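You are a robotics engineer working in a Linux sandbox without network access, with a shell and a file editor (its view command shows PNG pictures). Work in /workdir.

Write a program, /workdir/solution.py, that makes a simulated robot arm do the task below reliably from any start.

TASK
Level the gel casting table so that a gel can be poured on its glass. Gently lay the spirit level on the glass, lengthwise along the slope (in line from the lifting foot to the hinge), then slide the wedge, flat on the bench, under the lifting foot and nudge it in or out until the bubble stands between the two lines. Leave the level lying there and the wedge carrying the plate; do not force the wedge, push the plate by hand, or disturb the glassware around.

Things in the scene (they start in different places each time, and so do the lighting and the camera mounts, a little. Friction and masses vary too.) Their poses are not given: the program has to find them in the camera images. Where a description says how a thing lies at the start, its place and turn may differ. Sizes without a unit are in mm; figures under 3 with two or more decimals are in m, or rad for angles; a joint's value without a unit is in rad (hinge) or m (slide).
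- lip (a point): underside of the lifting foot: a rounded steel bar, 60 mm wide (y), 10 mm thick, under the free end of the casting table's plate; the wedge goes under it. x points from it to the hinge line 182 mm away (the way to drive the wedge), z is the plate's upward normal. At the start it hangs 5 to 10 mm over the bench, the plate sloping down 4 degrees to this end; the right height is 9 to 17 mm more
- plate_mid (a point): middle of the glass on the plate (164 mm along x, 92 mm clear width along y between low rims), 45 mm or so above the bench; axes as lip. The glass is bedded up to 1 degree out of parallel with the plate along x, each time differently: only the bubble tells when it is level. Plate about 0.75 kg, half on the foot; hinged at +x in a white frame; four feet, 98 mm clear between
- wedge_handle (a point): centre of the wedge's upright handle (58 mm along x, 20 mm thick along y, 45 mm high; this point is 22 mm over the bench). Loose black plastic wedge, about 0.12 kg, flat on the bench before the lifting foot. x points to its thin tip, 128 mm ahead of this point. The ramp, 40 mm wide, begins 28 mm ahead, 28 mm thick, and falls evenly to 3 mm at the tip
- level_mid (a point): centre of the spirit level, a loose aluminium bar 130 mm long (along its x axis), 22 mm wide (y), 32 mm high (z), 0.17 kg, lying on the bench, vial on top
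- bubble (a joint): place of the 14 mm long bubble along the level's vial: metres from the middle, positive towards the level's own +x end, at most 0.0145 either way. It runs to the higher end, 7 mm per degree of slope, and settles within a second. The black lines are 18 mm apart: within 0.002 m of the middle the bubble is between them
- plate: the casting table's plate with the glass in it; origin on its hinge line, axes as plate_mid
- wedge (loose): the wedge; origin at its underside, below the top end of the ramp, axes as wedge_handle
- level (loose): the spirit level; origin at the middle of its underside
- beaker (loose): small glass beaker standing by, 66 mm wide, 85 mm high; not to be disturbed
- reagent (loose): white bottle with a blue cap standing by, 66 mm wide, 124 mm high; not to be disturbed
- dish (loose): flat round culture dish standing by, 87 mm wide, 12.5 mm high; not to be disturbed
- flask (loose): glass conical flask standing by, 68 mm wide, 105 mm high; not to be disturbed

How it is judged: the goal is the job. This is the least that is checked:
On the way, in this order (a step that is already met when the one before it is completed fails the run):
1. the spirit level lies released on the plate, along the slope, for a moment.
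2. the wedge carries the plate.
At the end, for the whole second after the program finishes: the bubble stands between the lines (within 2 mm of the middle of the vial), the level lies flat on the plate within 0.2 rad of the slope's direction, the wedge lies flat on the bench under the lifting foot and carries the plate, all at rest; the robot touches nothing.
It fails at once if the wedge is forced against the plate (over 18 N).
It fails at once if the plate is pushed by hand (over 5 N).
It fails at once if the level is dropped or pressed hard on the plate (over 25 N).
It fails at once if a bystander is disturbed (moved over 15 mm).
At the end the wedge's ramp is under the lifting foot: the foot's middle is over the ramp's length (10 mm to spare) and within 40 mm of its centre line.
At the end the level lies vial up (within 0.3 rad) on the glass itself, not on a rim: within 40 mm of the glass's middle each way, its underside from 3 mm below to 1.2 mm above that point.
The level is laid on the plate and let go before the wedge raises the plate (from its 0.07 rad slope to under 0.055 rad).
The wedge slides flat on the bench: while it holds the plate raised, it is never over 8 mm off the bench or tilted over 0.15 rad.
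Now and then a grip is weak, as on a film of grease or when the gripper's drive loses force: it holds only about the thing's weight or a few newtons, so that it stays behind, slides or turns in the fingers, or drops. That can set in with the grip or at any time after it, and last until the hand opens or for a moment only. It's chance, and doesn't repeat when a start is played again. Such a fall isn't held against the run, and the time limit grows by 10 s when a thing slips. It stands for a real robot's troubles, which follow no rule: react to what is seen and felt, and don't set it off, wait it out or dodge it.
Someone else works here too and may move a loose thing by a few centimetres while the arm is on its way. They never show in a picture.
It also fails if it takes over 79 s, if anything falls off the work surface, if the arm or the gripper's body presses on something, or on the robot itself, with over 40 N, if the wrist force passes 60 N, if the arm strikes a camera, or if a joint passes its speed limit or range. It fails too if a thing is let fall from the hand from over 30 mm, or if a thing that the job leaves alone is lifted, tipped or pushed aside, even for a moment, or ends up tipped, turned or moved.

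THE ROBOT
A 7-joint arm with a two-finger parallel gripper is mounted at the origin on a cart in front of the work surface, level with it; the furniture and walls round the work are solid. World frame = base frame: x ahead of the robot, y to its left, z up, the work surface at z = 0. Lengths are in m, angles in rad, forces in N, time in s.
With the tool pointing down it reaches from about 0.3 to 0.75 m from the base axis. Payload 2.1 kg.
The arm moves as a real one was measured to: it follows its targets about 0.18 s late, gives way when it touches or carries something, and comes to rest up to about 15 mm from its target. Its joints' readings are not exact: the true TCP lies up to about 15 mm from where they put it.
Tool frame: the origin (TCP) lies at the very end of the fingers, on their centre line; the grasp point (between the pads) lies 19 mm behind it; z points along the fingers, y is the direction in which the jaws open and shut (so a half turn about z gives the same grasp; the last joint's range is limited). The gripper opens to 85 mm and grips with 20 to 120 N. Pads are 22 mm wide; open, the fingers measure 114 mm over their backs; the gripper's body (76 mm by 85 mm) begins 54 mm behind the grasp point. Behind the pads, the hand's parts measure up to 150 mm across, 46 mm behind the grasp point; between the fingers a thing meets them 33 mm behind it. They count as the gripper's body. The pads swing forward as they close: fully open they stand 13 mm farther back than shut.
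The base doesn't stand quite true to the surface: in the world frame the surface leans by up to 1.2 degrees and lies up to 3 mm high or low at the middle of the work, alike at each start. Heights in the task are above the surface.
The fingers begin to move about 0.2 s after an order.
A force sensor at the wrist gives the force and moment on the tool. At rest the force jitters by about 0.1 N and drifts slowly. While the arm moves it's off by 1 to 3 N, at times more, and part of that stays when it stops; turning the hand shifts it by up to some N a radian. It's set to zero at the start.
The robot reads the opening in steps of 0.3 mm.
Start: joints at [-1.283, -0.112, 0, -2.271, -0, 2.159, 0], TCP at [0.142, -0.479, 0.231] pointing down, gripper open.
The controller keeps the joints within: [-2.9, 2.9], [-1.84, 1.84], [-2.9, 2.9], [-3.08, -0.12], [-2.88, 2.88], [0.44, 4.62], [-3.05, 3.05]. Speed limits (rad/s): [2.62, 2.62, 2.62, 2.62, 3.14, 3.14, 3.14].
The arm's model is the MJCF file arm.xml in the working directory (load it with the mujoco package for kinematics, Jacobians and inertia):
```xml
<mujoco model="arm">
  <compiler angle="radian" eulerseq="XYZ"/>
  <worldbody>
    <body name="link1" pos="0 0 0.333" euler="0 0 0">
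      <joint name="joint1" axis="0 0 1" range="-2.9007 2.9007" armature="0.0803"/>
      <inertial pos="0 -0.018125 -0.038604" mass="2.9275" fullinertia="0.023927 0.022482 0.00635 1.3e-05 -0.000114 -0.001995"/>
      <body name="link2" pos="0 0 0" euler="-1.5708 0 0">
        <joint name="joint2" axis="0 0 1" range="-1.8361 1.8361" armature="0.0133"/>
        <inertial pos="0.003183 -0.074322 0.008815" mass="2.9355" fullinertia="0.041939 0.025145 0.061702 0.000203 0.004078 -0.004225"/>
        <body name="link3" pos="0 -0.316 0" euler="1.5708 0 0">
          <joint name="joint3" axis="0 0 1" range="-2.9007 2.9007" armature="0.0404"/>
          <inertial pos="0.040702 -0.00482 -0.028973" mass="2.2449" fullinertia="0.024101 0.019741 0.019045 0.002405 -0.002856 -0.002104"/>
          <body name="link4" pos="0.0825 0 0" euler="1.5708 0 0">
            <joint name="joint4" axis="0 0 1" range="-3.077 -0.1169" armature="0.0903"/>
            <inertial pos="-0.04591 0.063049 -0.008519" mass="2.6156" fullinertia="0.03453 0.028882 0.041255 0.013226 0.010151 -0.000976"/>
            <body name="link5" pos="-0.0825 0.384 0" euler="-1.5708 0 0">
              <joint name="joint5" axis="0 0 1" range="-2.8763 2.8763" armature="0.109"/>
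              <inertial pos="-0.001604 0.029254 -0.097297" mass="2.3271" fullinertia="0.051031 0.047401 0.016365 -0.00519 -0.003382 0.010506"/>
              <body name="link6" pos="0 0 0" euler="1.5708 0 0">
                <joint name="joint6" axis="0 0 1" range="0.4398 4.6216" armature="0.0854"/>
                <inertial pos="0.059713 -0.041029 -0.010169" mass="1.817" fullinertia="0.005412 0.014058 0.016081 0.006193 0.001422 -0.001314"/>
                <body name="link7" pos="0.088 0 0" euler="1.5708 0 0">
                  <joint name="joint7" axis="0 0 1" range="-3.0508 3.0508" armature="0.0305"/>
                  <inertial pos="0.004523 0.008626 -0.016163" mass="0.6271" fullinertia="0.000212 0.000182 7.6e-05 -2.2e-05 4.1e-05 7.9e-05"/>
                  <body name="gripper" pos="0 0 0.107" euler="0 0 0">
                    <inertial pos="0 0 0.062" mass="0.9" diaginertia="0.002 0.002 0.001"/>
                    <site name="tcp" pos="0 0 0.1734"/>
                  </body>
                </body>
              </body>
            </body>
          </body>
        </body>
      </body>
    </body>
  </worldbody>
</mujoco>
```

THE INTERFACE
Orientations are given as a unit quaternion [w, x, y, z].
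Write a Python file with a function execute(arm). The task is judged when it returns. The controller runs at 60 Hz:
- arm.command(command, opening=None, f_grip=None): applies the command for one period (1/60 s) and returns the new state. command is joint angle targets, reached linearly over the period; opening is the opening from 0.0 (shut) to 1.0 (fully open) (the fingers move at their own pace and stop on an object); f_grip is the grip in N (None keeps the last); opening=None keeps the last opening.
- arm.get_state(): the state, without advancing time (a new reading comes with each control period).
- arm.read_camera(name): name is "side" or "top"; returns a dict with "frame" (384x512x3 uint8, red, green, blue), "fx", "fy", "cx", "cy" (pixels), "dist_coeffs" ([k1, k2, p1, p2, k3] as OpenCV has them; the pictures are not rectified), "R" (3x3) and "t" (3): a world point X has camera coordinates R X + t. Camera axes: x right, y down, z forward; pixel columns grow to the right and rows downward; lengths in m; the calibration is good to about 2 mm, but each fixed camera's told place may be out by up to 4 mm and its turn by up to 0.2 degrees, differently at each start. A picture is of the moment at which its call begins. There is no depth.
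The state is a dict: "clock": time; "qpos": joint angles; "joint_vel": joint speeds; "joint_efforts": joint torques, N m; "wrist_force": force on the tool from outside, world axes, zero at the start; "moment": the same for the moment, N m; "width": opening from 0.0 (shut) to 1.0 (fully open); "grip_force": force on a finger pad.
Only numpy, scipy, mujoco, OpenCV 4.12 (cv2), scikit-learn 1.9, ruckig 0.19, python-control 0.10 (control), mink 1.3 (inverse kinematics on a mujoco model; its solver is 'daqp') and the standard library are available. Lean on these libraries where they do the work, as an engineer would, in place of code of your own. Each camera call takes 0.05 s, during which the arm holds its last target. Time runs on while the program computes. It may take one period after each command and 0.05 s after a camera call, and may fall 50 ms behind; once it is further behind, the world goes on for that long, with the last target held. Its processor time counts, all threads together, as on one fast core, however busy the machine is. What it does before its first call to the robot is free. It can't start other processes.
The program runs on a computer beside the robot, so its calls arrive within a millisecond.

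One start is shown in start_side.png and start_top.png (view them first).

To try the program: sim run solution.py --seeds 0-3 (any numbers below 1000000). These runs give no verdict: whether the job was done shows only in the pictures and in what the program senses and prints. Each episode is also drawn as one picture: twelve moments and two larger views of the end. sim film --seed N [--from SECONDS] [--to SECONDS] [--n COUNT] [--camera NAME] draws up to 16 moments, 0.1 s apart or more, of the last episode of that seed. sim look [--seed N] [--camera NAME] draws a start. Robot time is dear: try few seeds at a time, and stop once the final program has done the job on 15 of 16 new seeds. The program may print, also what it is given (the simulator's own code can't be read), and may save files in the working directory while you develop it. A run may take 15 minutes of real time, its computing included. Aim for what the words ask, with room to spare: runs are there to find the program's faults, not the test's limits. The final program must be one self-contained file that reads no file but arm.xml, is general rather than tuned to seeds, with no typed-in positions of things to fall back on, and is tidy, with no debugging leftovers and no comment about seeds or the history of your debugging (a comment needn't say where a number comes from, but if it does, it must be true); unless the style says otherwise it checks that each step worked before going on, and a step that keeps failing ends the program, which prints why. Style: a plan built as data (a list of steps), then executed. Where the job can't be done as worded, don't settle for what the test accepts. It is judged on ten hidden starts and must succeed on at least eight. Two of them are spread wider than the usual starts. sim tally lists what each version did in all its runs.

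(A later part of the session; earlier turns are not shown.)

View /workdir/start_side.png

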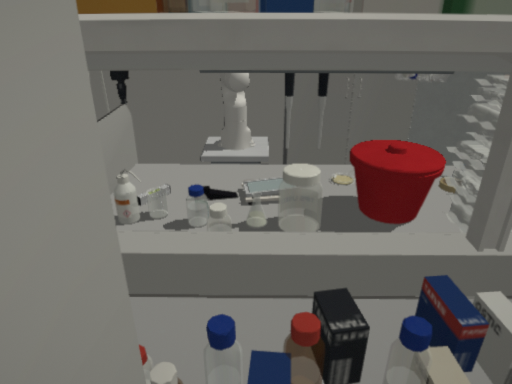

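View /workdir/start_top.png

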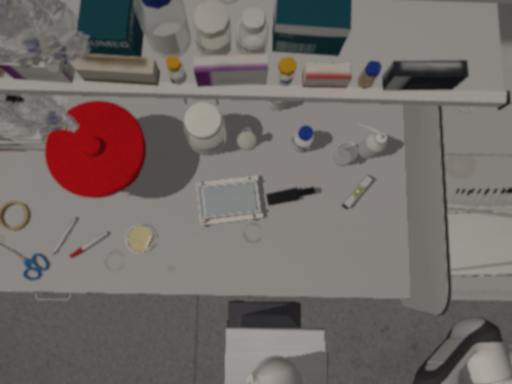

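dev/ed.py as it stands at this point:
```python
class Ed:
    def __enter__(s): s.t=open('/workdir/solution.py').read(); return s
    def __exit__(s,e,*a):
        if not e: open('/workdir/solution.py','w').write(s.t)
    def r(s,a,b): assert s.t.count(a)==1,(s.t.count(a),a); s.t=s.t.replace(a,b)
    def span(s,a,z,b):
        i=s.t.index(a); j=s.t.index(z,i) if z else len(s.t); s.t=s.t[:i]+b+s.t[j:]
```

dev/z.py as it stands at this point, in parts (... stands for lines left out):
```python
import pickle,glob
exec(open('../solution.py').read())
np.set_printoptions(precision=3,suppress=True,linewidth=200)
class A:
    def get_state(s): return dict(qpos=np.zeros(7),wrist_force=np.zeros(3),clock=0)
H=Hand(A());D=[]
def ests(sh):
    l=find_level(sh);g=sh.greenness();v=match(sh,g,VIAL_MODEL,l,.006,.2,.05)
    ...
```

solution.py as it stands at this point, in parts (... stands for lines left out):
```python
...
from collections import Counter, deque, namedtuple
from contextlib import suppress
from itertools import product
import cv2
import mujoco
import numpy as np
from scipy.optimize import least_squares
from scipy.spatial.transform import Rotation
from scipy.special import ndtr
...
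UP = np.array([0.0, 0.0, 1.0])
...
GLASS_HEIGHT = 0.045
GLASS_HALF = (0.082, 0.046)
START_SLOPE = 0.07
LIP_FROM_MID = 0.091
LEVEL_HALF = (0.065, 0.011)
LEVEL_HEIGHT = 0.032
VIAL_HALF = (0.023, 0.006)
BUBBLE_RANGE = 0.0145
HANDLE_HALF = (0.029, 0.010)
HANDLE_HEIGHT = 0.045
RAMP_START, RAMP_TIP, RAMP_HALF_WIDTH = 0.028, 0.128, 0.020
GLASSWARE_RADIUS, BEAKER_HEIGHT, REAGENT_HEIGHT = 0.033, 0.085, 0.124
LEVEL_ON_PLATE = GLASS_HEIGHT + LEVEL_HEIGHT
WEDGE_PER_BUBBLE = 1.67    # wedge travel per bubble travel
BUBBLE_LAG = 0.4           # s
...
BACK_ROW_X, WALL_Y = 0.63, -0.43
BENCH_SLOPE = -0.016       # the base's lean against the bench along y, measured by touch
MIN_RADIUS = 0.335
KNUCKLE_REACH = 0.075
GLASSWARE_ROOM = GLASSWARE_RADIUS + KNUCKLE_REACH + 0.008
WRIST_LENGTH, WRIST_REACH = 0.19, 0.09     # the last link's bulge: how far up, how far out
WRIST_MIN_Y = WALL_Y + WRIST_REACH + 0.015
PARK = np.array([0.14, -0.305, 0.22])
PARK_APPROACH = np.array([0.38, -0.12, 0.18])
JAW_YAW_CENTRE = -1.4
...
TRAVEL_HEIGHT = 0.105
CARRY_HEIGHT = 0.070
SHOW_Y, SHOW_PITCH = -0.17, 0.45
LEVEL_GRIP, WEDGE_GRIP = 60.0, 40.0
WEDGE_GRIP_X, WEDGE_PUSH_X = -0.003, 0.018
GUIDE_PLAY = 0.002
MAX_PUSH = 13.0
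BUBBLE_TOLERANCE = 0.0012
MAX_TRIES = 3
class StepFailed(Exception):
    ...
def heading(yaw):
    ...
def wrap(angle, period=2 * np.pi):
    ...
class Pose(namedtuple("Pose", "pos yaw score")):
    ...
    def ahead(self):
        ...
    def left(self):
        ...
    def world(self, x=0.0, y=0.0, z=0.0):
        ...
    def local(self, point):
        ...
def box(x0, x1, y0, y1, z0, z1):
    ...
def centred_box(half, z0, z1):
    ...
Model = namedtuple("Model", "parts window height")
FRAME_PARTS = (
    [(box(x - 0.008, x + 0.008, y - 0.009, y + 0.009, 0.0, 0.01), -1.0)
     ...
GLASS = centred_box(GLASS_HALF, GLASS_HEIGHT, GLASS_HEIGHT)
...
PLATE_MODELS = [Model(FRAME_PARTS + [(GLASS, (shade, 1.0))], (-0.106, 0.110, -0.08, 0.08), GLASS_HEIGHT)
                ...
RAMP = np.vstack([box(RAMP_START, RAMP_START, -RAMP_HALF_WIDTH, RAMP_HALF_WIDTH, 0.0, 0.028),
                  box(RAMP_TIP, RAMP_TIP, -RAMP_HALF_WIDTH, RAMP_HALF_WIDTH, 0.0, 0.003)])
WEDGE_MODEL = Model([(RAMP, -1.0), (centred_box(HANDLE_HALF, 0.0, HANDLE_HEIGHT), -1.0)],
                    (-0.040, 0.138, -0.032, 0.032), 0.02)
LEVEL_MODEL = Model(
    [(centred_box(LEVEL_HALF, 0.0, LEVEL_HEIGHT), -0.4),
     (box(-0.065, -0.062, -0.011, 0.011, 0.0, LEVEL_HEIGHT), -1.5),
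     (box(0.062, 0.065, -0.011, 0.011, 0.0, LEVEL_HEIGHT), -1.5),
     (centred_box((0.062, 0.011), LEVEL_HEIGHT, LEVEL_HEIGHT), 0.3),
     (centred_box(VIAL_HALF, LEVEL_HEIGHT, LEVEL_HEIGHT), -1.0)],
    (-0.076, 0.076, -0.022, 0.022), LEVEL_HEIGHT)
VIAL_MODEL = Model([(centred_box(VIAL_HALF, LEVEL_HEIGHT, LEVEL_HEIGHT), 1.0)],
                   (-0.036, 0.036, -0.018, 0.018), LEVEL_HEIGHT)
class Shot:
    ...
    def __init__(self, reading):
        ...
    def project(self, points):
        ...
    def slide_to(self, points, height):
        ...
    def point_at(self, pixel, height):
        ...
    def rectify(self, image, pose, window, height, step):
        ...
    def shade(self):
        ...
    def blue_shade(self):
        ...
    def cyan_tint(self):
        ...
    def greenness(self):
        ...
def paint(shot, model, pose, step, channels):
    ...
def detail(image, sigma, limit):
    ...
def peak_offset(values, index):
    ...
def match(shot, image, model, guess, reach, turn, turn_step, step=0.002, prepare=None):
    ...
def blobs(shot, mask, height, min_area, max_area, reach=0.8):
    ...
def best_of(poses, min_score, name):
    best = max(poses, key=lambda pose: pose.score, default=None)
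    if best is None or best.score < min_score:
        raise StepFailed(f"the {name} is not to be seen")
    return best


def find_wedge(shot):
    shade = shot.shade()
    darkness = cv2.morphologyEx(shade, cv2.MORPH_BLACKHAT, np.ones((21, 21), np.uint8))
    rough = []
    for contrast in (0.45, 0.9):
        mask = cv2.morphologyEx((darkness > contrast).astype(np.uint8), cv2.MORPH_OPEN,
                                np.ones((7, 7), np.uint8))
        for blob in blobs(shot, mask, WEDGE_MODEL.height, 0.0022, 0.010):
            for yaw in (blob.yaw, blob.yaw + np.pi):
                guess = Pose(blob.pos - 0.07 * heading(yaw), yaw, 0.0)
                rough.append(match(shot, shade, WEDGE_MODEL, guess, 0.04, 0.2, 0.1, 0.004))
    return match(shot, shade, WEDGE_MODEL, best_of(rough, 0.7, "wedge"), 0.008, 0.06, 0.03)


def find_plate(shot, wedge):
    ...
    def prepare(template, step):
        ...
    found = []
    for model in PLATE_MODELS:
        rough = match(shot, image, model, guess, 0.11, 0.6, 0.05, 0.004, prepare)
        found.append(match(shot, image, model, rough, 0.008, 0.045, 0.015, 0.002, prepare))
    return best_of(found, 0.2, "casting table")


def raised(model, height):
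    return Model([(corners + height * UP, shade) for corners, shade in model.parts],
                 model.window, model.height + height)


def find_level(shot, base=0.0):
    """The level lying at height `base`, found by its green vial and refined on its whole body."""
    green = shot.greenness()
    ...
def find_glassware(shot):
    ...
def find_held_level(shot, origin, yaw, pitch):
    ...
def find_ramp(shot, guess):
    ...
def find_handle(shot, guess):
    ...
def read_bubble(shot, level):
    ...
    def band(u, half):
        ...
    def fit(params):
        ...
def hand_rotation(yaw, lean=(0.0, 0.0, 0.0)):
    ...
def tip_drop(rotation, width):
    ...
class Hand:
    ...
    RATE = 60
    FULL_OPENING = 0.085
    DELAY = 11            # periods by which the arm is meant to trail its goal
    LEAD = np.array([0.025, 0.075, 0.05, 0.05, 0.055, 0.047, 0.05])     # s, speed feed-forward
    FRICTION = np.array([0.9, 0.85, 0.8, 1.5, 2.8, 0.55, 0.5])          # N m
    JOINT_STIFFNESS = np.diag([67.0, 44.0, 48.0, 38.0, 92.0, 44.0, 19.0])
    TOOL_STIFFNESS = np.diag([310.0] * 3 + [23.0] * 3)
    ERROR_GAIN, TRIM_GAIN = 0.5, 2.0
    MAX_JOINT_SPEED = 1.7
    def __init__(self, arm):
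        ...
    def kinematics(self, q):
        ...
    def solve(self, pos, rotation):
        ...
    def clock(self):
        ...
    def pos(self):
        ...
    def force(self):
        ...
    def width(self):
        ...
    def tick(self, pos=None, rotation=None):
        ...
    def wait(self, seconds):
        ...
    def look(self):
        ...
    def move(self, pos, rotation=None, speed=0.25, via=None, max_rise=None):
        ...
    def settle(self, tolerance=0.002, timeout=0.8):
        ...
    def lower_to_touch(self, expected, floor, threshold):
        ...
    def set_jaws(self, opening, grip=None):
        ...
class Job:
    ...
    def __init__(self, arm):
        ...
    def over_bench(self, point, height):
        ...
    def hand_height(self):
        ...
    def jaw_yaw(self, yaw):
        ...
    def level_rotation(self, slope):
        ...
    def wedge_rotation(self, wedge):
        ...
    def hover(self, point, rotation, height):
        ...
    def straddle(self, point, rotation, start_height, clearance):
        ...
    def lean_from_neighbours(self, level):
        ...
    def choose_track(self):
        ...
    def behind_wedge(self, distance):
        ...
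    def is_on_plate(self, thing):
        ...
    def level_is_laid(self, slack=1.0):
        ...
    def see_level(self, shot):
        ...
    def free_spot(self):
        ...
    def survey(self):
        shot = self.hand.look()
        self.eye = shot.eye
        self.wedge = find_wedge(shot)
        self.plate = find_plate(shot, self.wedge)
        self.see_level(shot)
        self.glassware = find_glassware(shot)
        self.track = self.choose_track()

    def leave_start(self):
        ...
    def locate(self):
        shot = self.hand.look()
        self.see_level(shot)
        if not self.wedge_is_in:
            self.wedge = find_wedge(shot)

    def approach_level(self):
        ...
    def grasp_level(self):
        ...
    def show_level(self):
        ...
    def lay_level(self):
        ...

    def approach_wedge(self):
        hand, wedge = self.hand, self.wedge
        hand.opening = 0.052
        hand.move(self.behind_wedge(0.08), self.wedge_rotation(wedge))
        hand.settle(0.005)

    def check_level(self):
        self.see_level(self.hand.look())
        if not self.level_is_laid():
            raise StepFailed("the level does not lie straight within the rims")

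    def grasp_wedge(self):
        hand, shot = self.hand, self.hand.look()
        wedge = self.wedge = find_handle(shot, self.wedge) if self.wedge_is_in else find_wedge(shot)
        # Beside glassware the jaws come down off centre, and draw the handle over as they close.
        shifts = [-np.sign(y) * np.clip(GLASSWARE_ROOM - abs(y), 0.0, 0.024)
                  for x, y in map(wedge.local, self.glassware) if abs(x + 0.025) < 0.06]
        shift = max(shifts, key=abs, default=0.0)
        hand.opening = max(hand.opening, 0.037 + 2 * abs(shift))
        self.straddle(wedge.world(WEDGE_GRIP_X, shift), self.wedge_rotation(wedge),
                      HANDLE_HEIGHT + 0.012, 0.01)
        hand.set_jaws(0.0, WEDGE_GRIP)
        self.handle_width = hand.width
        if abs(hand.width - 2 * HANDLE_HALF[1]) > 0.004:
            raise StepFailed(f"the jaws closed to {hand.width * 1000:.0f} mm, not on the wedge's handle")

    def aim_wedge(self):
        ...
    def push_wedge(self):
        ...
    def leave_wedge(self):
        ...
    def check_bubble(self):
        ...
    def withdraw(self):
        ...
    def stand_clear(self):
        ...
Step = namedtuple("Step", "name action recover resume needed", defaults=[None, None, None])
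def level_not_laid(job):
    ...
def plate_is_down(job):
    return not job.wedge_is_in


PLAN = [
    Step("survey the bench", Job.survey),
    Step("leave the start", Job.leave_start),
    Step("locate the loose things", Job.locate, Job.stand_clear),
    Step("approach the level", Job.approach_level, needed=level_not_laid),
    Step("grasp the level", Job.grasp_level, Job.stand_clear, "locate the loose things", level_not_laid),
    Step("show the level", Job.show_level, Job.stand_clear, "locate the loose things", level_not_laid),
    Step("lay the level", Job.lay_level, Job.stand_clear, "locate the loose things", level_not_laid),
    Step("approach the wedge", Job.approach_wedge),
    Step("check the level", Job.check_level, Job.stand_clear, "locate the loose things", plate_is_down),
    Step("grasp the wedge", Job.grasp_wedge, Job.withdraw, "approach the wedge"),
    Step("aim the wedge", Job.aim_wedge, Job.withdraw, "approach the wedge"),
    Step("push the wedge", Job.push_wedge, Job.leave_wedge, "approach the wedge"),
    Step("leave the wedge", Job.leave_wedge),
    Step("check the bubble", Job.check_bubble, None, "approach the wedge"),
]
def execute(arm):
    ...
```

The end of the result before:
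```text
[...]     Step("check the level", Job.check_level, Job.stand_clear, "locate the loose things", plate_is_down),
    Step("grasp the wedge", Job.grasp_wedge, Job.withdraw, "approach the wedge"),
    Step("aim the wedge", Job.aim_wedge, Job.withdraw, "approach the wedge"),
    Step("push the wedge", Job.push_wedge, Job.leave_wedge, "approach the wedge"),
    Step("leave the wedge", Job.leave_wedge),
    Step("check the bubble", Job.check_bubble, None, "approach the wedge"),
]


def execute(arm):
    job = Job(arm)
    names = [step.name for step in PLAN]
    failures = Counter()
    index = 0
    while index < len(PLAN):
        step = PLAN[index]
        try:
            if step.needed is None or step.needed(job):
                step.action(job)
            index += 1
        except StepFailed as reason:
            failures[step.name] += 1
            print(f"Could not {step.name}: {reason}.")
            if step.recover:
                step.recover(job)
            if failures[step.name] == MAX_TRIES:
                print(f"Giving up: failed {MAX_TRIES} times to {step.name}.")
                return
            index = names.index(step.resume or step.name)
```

```bash
cd /workdir/dev; python3 - <<'E'
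from ed import Ed
with Ed() as e:
    e.r("        neighbours += [(self.wedge","        # The wedge is lower than the knuckles and may be nearer: hence its negative radius.\n        neighbours += [(self.wedge")
    e.r("A place on the bench behind the wedge and to the side of it.","A clear place over the bench, to the side of the wedge's line.")
E
cd ..; sim run solution.py --seeds 1000-1007 | grep -v drawn; sim tally | tail -2
```

```text
seed 1000: ran (37.38 s, 0.15 s of it while the program computed)
  peaks (forces smoothed over 0.04 s; joint_speed as a share of its limit): {'wrist_N': 9.78, 'joint_speed': 0.55}; upsets: ['level was moved 30 mm at 2.6 s']
  printed:
    The table is level: the bubble reads -0.1 mm from the middle.
seed 1001: ran (38.58 s, 0.16 s of it while the program computed)
  peaks (forces smoothed over 0.04 s; joint_speed as a share of its limit): {'wrist_N': 10.42, 'joint_speed': 0.55}; upsets: ['level was moved 31 mm at 3.1 s']
  printed:
    The table is level: the bubble reads -0.1 mm from the middle.
seed 1002: ran (37.81 s, 0.16 s of it while the program computed)
  peaks (forces smoothed over 0.04 s; joint_speed as a share of its limit): {'wrist_N': 10.08, 'joint_speed': 0.55}
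  printed:
    The table is level: the bubble reads -0.0 mm from the middle.
seed 1003: ran (37.15 s, 0.17 s of it while the program computed)
  peaks (forces smoothed over 0.04 s; joint_speed as a share of its limit): {'wrist_N': 7.45, 'joint_speed': 0.46}; upsets: ['level was moved 34 mm at 2.6 s']
  printed:
    The table is level: the bubble reads -0.6 mm from the middle.
seed 1004: ran (36.35 s, 0.17 s of it while the program computed)
  peaks (forces smoothed over 0.04 s; joint_speed as a share of its limit): {'wrist_N': 7.39, 'joint_speed': 0.54}; upsets: ['level was moved 32 mm at 3.0 s']
  printed:
    The table is level: the bubble reads +0.0 mm from the middle.
seed 1005: ran (38.03 s, 0.14 s of it while the program computed)
  peaks (forces smoothed over 0.04 s; joint_speed as a share of its limit): {'wrist_N': 7.63, 'joint_speed': 0.49}
  printed:
    The table is level: the bubble reads -0.5 mm from the middle.
seed 1006: ran (37.94 s, 0.16 s of it while the program computed)
  peaks (forces smoothed over 0.04 s; joint_speed as a share of its limit): {'wrist_N': 8.21, 'joint_speed': 0.56}; upsets: ['level was moved 27 mm at 3.0 s']
  printed:
    The table is level: the bubble reads -0.2 mm from the middle.
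seed 1007: ran (38.19 s, 0.14 s of it while the program computed)
  peaks (forces smoothed over 0.04 s; joint_speed as a share of its limit): {'wrist_N': 7.76, 'joint_speed': 0.57}; upsets: ['level was moved 19 mm at 2.6 s']
  printed:
    The table is level: the bubble reads -0.2 mm from the middle.
8 run
version 8, dev/logged.py: 4 runs, on seeds 200,203-205; peak wrist force 11 N, highest fall 38 mm, largest shift of a thing to be left alone 0 mm
version 9, solution.py as it stands: 8 runs, on seeds 1000-1007; peak wrist force 10 N, highest fall 1 mm, largest shift of a thing to be left alone 0 mm
```

```bash
cd /workdir; sim run solution.py --seeds 1008-1015 | grep -v drawn; sim tally | tail -1
cat > dev/fin.py <<'E'
import cv2,glob,numpy as np
T=[]
for s in range(1000,1016):
    im=cv2.imread(glob.glob(f'pics/film_*_{s}.png')[0])[675:,:600];a=im.astype(np.float32)
    g=(a[...,1]-a[...,0]-3*np.maximum(a[...,2]-a[...,1],0))/(a[...,1]+10);g=cv2.morphologyEx(g,cv2.MORPH_TOPHAT,np.ones((9,9),np.uint8))*(g>.45);g[:170]=0;g[340:]=0;g[:,:200]=0
    y,x=np.unravel_index(cv2.GaussianBlur(g,(0,0),7).argmax(),g.shape)
    t=np.vstack([cv2.resize(im[y-32:y+32,x-45:x+75],None,fx=4,fy=4,interpolation=cv2.INTER_CUBIC),cv2.resize(im[y-5:y+6,x-15:x+15],None,fx=16,fy=16,interpolation=cv2.INTER_NEAREST)]);cv2.putText(t,str(s),(4,18),0,.6,(0,0,255),2);T.append(t)
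cv2.imwrite('dev/w.png',np.vstack([np.hstack(T[i:i+4]) for i in range(0,16,4)]))
E
python3 dev/fin.py
```

View /workdir/dev/w.png

```text
seed 1008: ran (37.98 s, 0.13 s of it while the program computed)
  peaks (forces smoothed over 0.04 s; joint_speed as a share of its limit): {'wrist_N': 10.03, 'joint_speed': 0.52}; upsets: ['level was moved 19 mm at 2.6 s']
  printed:
    The table is level: the bubble reads +0.0 mm from the middle.
seed 1009: ran (38.12 s, 0.15 s of it while the program computed)
  peaks (forces smoothed over 0.04 s; joint_speed as a share of its limit): {'wrist_N': 8.2, 'joint_speed': 0.54}; upsets: ['level was moved 32 mm at 2.9 s']
  printed:
    The table is level: the bubble reads -0.2 mm from the middle.
seed 1010: ran (38.16 s, 0.14 s of it while the program computed)
  peaks (forces smoothed over 0.04 s; joint_speed as a share of its limit): {'wrist_N': 6.98, 'joint_speed': 0.52}
  printed:
    The table is level: the bubble reads -0.7 mm from the middle.
seed 1011: ran (37.3 s, 0.13 s of it while the program computed)
  peaks (forces smoothed over 0.04 s; joint_speed as a share of its limit): {'wrist_N': 9.26, 'joint_speed': 0.54}; upsets: ['level was moved 32 mm at 3.0 s']
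  printed:
    The table is level: the bubble reads -0.6 mm from the middle.
seed 1012: ran (38.3 s, 0.15 s of it while the program computed)
  peaks (forces smoothed over 0.04 s; joint_speed as a share of its limit): {'wrist_N': 9.27, 'joint_speed': 0.5}
  printed:
    The table is level: the bubble reads -0.9 mm from the middle.
seed 1013: ran (50.78 s, 0.16 s of it while the program computed)
  peaks (forces smoothed over 0.04 s; joint_speed as a share of its limit): {'wrist_N': 7.96, 'joint_speed': 0.57}; upsets: ['level was moved 30 mm at 2.9 s']
  printed:
    Could not grasp the wedge: the jaws closed to 0 mm, not on the wedge's handle.
    Could not check the level: the spirit level is not to be seen.
    The table is level: the bubble reads -0.3 mm from the middle.
seed 1014: ran (38.18 s, 0.16 s of it while the program computed)
  peaks (forces smoothed over 0.04 s; joint_speed as a share of its limit): {'wrist_N': 6.57, 'joint_speed': 0.51}
  printed:
    The table is level: the bubble reads -0.1 mm from the middle.
seed 1015: ran (38.93 s, 0.15 s of it while the program computed)
  peaks (forces smoothed over 0.04 s; joint_speed as a share of its limit): {'wrist_N': 9.39, 'joint_speed': 0.55}; upsets: ['level was moved 29 mm at 3.2 s']
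  printed:
    The table is level: the bubble reads -0.2 mm from the middle.
8 run
version 9, solution.py as it stands: 16 runs, on seeds 1000-1015; peak wrist force 10 N, highest fall 1 mm, largest shift of a thing to be left alone 0 mm
```

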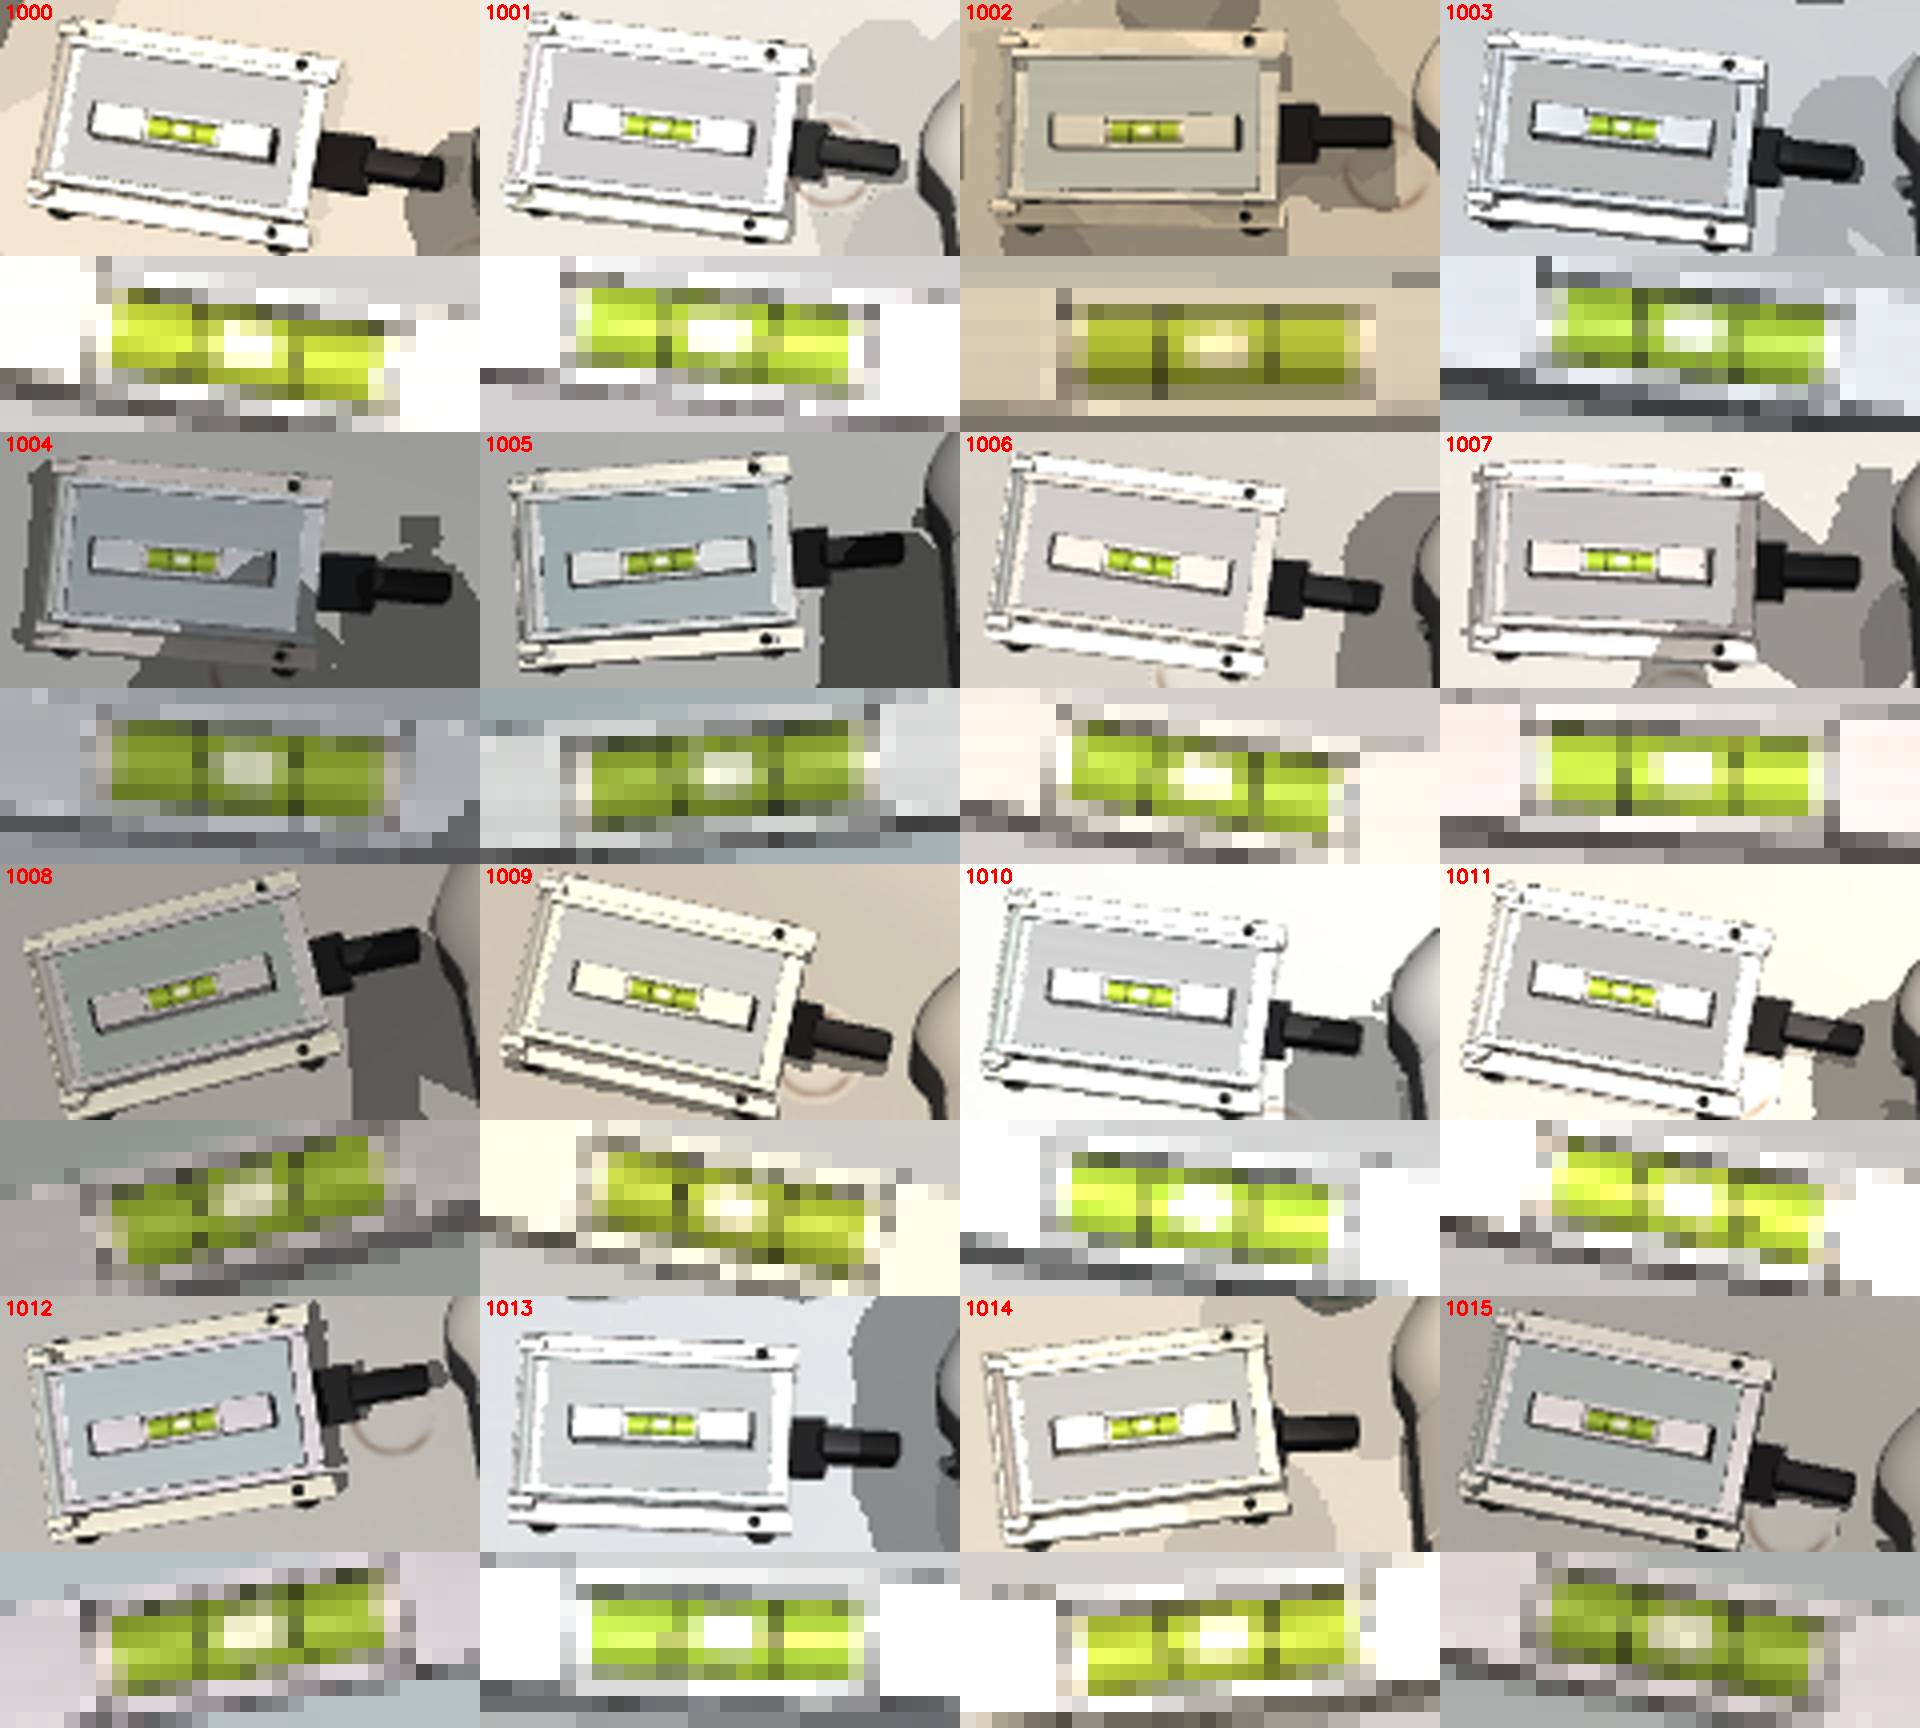

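```bash
cd /workdir; f=$(sim film --seed 1013 --from 16 --to 27 --n 12 --camera top | cut -d' ' -f2); cp $f dev/v.png; cd dev; cat > z.py <<'E'
import pickle,glob
exec(open('../solution.py').read())
b0=best_of
def best_of(p,*a):
    p=sorted(p,key=lambda x:-x.score);print([(round(x.score,2),int(np.linalg.norm(x.pos-w.pos)*1e3),round(float(wrap(x.yaw-w.yaw)),1)) for x in p[:4]]);return b0(p,*a)
for f in sorted(glob.glob('s*.pkl')):
    L=pickle.load(open(f,'rb'));E={e[0]:e for e in L['ev'][::-1]};w=Pose(*E['survey'][4])
    if 'check_level' in E: print(f,end=' ');find_wedge(Shot(L['im'][E['check_level'][2]][1]))
E
python3 z.py
```

View /workdir/dev/v.png

```text
s0.pkl [(0.95, 0, -0.0), (0.94, 0, -0.0), (0.77, 106, -3.1), (0.77, 106, -3.1)]
s1.pkl [(0.9, 0, -0.0), (0.9, 0, -0.0), (0.81, 101, 3.1), (0.79, 108, 3.1)]
s104.pkl [(0.89, 0, -0.0), (0.89, 3, -0.0), (0.8, 99, -3.1), (0.78, 107, -3.1)]
s108.pkl [(0.95, 0, 0.0), (0.94, 0, 0.0), (0.78, 105, -3.1), (0.77, 107, -3.1)]
s12.pkl [(0.88, 2, -0.0), (0.88, 2, -0.0), (0.86, 94, -3.1), (0.78, 108, -3.1)]
s2.pkl [(0.89, 0, 0.0), (0.81, 100, -3.1), (0.78, 167, -2.0), (0.63, 275, 1.1)]
s200.pkl [(0.89, 1, -0.0), (0.88, 2, -0.0), (0.78, 100, -3.1), (0.74, 108, -3.1)]
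s201.pkl [(0.89, 0, -0.0), (0.89, 0, -0.0), (0.75, 108, -3.1), (0.75, 108, -3.1)]
s202.pkl [(0.9, 1, -0.0), (0.9, 1, -0.0), (0.84, 99, -3.1), (0.83, 100, -3.1)]
s203.pkl [(0.91, 3, -0.1), (0.91, 1, -0.1), (0.86, 98, 3.1), (0.84, 98, 3.1)]
s205.pkl [(0.91, 0, 0.0), (0.9, 1, 0.0), (0.79, 101, -3.1), (0.77, 107, -3.1)]
s23.pkl [(0.91, 1, -0.0), (0.91, 1, -0.0), (0.82, 99, -3.1), (0.81, 104, -3.1)]
s312.pkl [(0.86, 2, -0.0), (0.77, 107, -3.1), (0.71, 165, 1.3), (0.45, 247, -1.6)]
s323.pkl [(0.92, 0, -0.0), (0.92, 1, -0.0), (0.82, 102, -3.1), (0.82, 107, -3.1)]
s328.pkl [(0.88, 2, -0.0), (0.88, 3, -0.0), (0.85, 97, -3.1), (0.84, 97, -3.1)]
s333.pkl [(0.96, 0, 0.0), (0.8, 105, -3.1), (0.75, 114, 1.0), (0.74, 117, -2.3)]
s359.pkl [(0.9, 2, 0.0), (0.9, 2, 0.0), (0.79, 102, -3.0), (0.78, 109, -3.0)]
s362.pkl [(0.9, 2, -0.0), (0.9, 2, -0.0), (0.81, 99, -3.1), (0.79, 107, -3.1)]
s394.pkl [(0.9, 1, -0.0), (0.9, 1, -0.0), (0.85, 100, -3.1), (0.84, 98, -3.1)]
s401.pkl [(0.95, 0, 0.0), (0.78, 106, -3.1), (0.74, 134, 1.0), (0.59, 191, -2.3)]
s408.pkl [(0.95, 1, 0.0), (0.95, 1, -0.0), (0.79, 106, -3.1), (0.79, 106, -3.1)]
s86.pkl [(0.96, 0, 0.0), (0.95, 1, 0.0), (0.81, 101, -3.1), (0.8, 106, -3.1)]
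```

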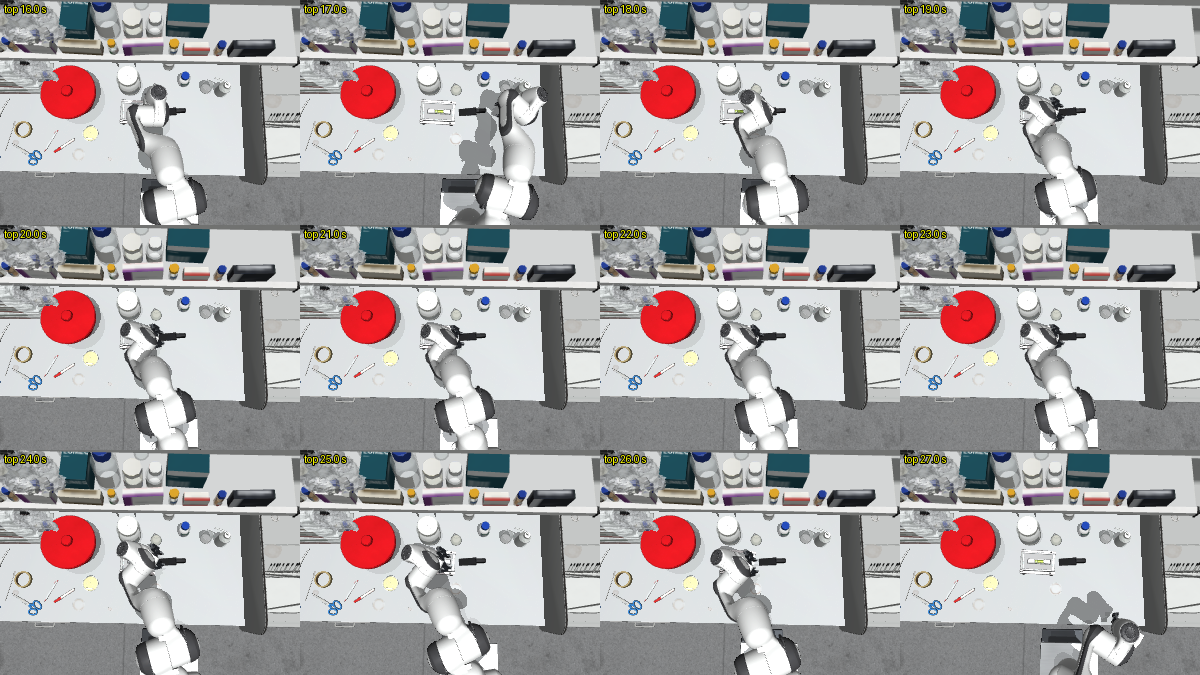

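```bash
cd /workdir/dev; python3 - <<'E'
from ed import Ed
with Ed() as e:
    e.r("def find_wedge(shot):\n","def wedge_candidates(shot):\n    \"\"\"Rough wedge poses for the dark patches, each either way round.\"\"\"\n")
    e.span('    return match(shot, shade, WEDGE_MODEL, best_of(rough',"\n\ndef raised",'''    return rough


def find_wedge(shot, plate):
    """The wedge.  Shadows can make its ends look alike, so it is taken to point to the plate."""
    rough = [pose for pose in wedge_candidates(shot) if abs(wrap(pose.yaw - plate.yaw)) < 0.8]
    return match(shot, shot.shade(), WEDGE_MODEL, best_of(rough, 0.7, "wedge"), 0.008, 0.06, 0.03)


def find_plate(shot):
    """The casting table, which stands off one end of the wedge."""
    def prepare(template, step):
        return detail(template, 0.007 / step, 0.5)

    image = cv2.merge([detail(shot.shade(), 2.2, 0.07), detail(shot.cyan_tint(), 2.2, 0.04)])
    wedge = best_of(wedge_candidates(shot), 0.7, "wedge")
    middle = wedge.world((RAMP_TIP - HANDLE_HALF[0]) / 2)
    found = []
    for yaw, model in product((wedge.yaw, wedge.yaw + np.pi), PLATE_MODELS):
        guess = Pose(middle + 0.2 * heading(yaw), wrap(yaw), 0.0)
        rough = match(shot, image, model, guess, 0.11, 0.6, 0.05, 0.004, prepare)
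        found.append(match(shot, image, model, rough, 0.008, 0.045, 0.015, 0.002, prepare))
    return best_of(found, 0.2, "casting table")
''')
    e.r("        self.wedge = find_wedge(shot)\n        self.plate = find_plate(shot, self.wedge)\n","        self.plate = find_plate(shot)\n        self.wedge = find_wedge(shot, self.plate)\n")
    e.r("            self.wedge = find_wedge(shot)\n","            self.wedge = find_wedge(shot, self.plate)\n")
    e.r("        wedge = self.wedge = find_handle(shot, self.wedge) if self.wedge_is_in else find_wedge(shot)\n","        wedge = find_handle(shot, self.wedge) if self.wedge_is_in else find_wedge(shot, self.plate)\n        self.wedge = wedge\n")
E
cat > z.py <<'E'
import pickle,glob
exec(open('../solution.py').read())
np.set_printoptions(precision=3,suppress=True);D=[]
for s,c in pickle.load(open('cams.pkl','rb')).items():
    sh=Shot(c);p=find_plate(sh);w=find_wedge(sh,p);l=find_level(sh);D.append([p.score,p.yaw,*p.local(w.world(.128)),wrap(w.yaw-p.yaw),l.score,*l.pos[:2]])
print(len(D),np.percentile(D,[0,50,100],axis=0));D=[]
for f in sorted(glob.glob('s*.pkl')):
    L=pickle.load(open(f,'rb'));E={e[0]:e for e in L['ev'][::-1]};w=Pose(*E['survey'][4])
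    if 'check_level' in E: x=find_wedge(Shot(L['im'][E['check_level'][2]][1]),Pose(*E['survey'][5]));D.append([*w.local(x.pos),wrap(x.yaw-w.yaw)])
print(abs(np.array(D)).max(0))
E
OMP_NUM_THREADS=1 python3 z.py && cd .. && python3 -m pyflakes solution.py; cd /workdir; sim run solution.py --seeds 1013 | grep -v drawn
```

```text
240 [[ 0.324  1.324 -0.144 -0.037 -0.238  0.566  0.355 -0.39 ]
 [ 0.62   1.552 -0.12  -0.001 -0.001  0.726  0.486 -0.265]
 [ 0.835  1.824 -0.098  0.039  0.208  0.818  0.641 -0.143]]
[0.003 0.002 0.084]
seed 1013: ran (37.41 s, 0.31 s of it while the program computed)
  peaks (forces smoothed over 0.04 s; joint_speed as a share of its limit): {'wrist_N': 7.95, 'joint_speed': 0.55}; upsets: ['level was moved 30 mm at 3.0 s']
  printed:
    The table is level: the bubble reads -0.3 mm from the middle.
1 run
```

```bash
cd /workdir; sim run solution.py --seeds 2000-2007 | grep -v -e drawn -e printed; sim run solution.py --seeds 2008-2015 | grep -v -e drawn -e printed; sim tally; sed -i 's/range(1000,1016)/range(2000,2016)/' dev/fin.py; python3 dev/fin.py; grep -n -i -e seed -e pickle -e 'open(' solution.py
```

View /workdir/dev/w.png

```text
seed 2000: ran (38.63 s, 0.3 s of it while the program computed)
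  peaks (forces smoothed over 0.04 s; joint_speed as a share of its limit): {'wrist_N': 8.36, 'joint_speed': 0.54}; upsets: ['level was moved 18 mm at 3.0 s']
    The table is level: the bubble reads -0.2 mm from the middle.
seed 2001: ran (37.27 s, 0.35 s of it while the program computed)
  peaks (forces smoothed over 0.04 s; joint_speed as a share of its limit): {'wrist_N': 8.55, 'joint_speed': 0.53}
    The table is level: the bubble reads -0.3 mm from the middle.
seed 2002: ran (38.62 s, 0.33 s of it while the program computed)
  peaks (forces smoothed over 0.04 s; joint_speed as a share of its limit): {'wrist_N': 7.52, 'joint_speed': 0.53}
    The table is level: the bubble reads -0.1 mm from the middle.
seed 2003: ran (37.86 s, 0.31 s of it while the program computed)
  peaks (forces smoothed over 0.04 s; joint_speed as a share of its limit): {'wrist_N': 7.71, 'joint_speed': 0.5}
    The table is level: the bubble reads -0.5 mm from the middle.
seed 2004: ran (37.72 s, 0.27 s of it while the program computed)
  peaks (forces smoothed over 0.04 s; joint_speed as a share of its limit): {'wrist_N': 8.63, 'joint_speed': 0.53}; upsets: ['level was moved 35 mm at 2.9 s']
    The table is level: the bubble reads -0.0 mm from the middle.
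seed 2005: ran (36.48 s, 0.29 s of it while the program computed)
  peaks (forces smoothed over 0.04 s; joint_speed as a share of its limit): {'wrist_N': 7.16, 'joint_speed': 0.53}; upsets: ['level was moved 27 mm at 3.3 s']
    The table is level: the bubble reads -0.1 mm from the middle.
seed 2006: ran (38.3 s, 0.3 s of it while the program computed)
  peaks (forces smoothed over 0.04 s; joint_speed as a share of its limit): {'wrist_N': 6.98, 'joint_speed': 0.55}; upsets: ['level was moved 24 mm at 3.4 s']
    The table is level: the bubble reads -0.3 mm from the middle.
seed 2007: ran (37.47 s, 0.28 s of it while the program computed)
  peaks (forces smoothed over 0.04 s; joint_speed as a share of its limit): {'wrist_N': 6.88, 'joint_speed': 0.55}; upsets: ['level was moved 34 mm at 3.1 s']
    The table is level: the bubble reads -0.1 mm from the middle.
8 run
seed 2008: ran (38.92 s, 0.32 s of it while the program computed)
  peaks (forces smoothed over 0.04 s; joint_speed as a share of its limit): {'wrist_N': 9.66, 'joint_speed': 0.54}
    The table is level: the bubble reads -0.4 mm from the middle.
seed 2009: ran (37.95 s, 0.32 s of it while the program computed)
  peaks (forces smoothed over 0.04 s; joint_speed as a share of its limit): {'wrist_N': 8.95, 'joint_speed': 0.51}; upsets: ['level was moved 31 mm at 2.7 s']
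    The table is level: the bubble reads -0.0 mm from the middle.
seed 2010: ran (39.08 s, 0.31 s of it while the program computed)
  peaks (forces smoothed over 0.04 s; joint_speed as a share of its limit): {'wrist_N': 10.54, 'joint_speed': 0.55}
    The table is level: the bubble reads +0.1 mm from the middle.
seed 2011: ran (36.94 s, 0.33 s of it while the program computed)
  peaks (forces smoothed over 0.04 s; joint_speed as a share of its limit): {'wrist_N': 11.25, 'joint_speed': 0.44}; upsets: ['level was moved 30 mm at 2.9 s']
    The table is level: the bubble reads -0.4 mm from the middle.
seed 2012: ran (38.08 s, 0.33 s of it while the program computed)
  peaks (forces smoothed over 0.04 s; joint_speed as a share of its limit): {'wrist_N': 8.19, 'joint_speed': 0.53}
    The table is level: the bubble reads -0.3 mm from the middle.
seed 2013: ran (37.93 s, 0.26 s of it while the program computed)
  peaks (forces smoothed over 0.04 s; joint_speed as a share of its limit): {'wrist_N': 6.62, 'joint_speed': 0.52}; upsets: ['level was moved 24 mm at 3.0 s']
    The table is level: the bubble reads -0.9 mm from the middle.
seed 2014: ran (39.01 s, 0.29 s of it while the program computed)
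  peaks (forces smoothed over 0.04 s; joint_speed as a share of its limit): {'wrist_N': 9.09, 'joint_speed': 0.46}; upsets: ['level was moved 28 mm at 2.8 s']
    The table is level: the bubble reads -0.5 mm from the middle.
seed 2015: ran (37.19 s, 0.36 s of it while the program computed)
  peaks (forces smoothed over 0.04 s; joint_speed as a share of its limit): {'wrist_N': 7.68, 'joint_speed': 0.54}; upsets: ['level was moved 31 mm at 3.3 s']
    The table is level: the bubble reads -0.6 mm from the middle.
8 run
version 1, dev/grab.py: 4 runs, on seeds 0-3; peak wrist force 0 N, highest fall 0 mm, largest shift of a thing to be left alone 0 mm
version 2, dev/e1.py: 2 runs, on seeds 0,2; peak wrist force 26 N, highest fall 0 mm, largest shift of a thing to be left alone 0 mm
version 3, dev/logged.py: 2 runs, on seeds 0,2; peak wrist force 13 N, highest fall 0 mm, largest shift of a thing to be left alone 0 mm
version 4, dev/logged.py: 4 runs, on seeds 12,23,86,108; peak wrist force 22 N, highest fall 0 mm, largest shift of a thing to be left alone 0 mm
version 5, dev/logged.py: 8 runs, on seeds 1,23,200-205; peak wrist force 13 N, highest fall 10 mm, largest shift of a thing to be left alone 10 mm
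version 6, dev/logged.py: 5 runs, on seeds 202,323,333,394,401; peak wrist force 30 N, highest fall 1 mm, largest shift of a thing to be left alone 4 mm
version 7, dev/logged.py: 8 runs, on seeds 104,202,312,328,359,362,394,408; peak wrist force 12 N, highest fall 0 mm, largest shift of a thing to be left alone 0 mm
version 8, dev/logged.py: 4 runs, on seeds 200,203-205; peak wrist force 11 N, highest fall 38 mm, largest shift of a thing to be left alone 0 mm
version 9, solution.py: 16 runs, on seeds 1000-1015; peak wrist force 10 N, highest fall 1 mm, largest shift of a thing to be left alone 0 mm
version 10, solution.py as it stands: 17 runs, on seeds 1013,2000-2015; peak wrist force 11 N, highest fall 0 mm, largest shift of a thing to be left alone 0 mm
```

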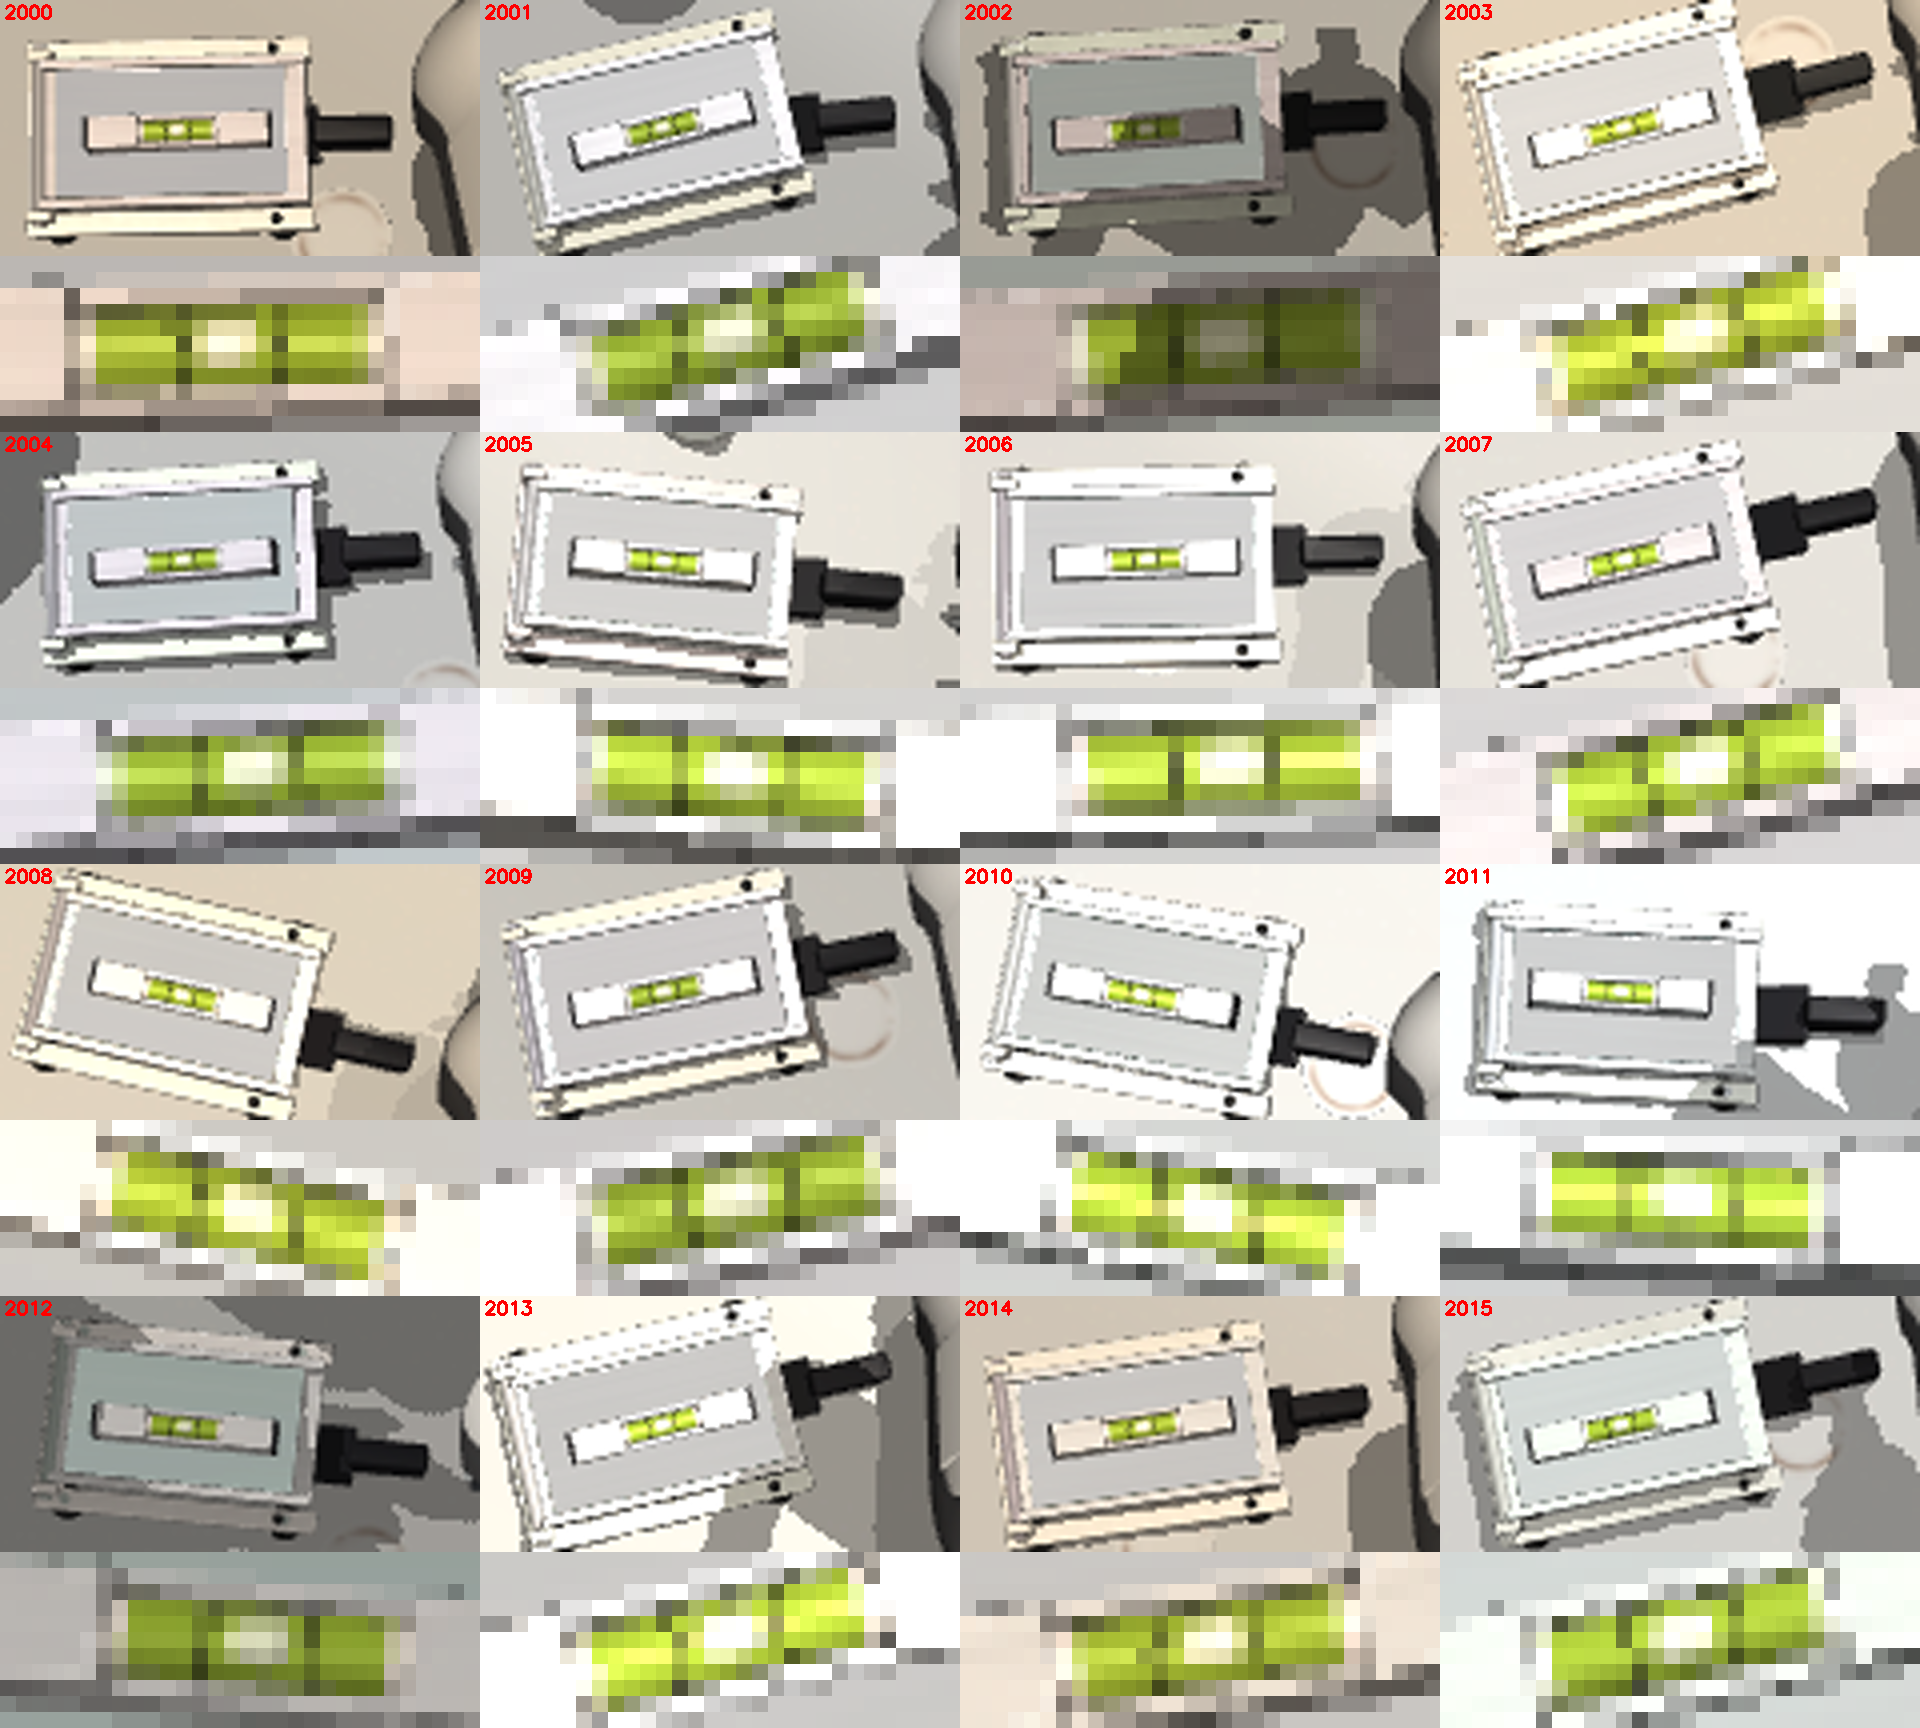

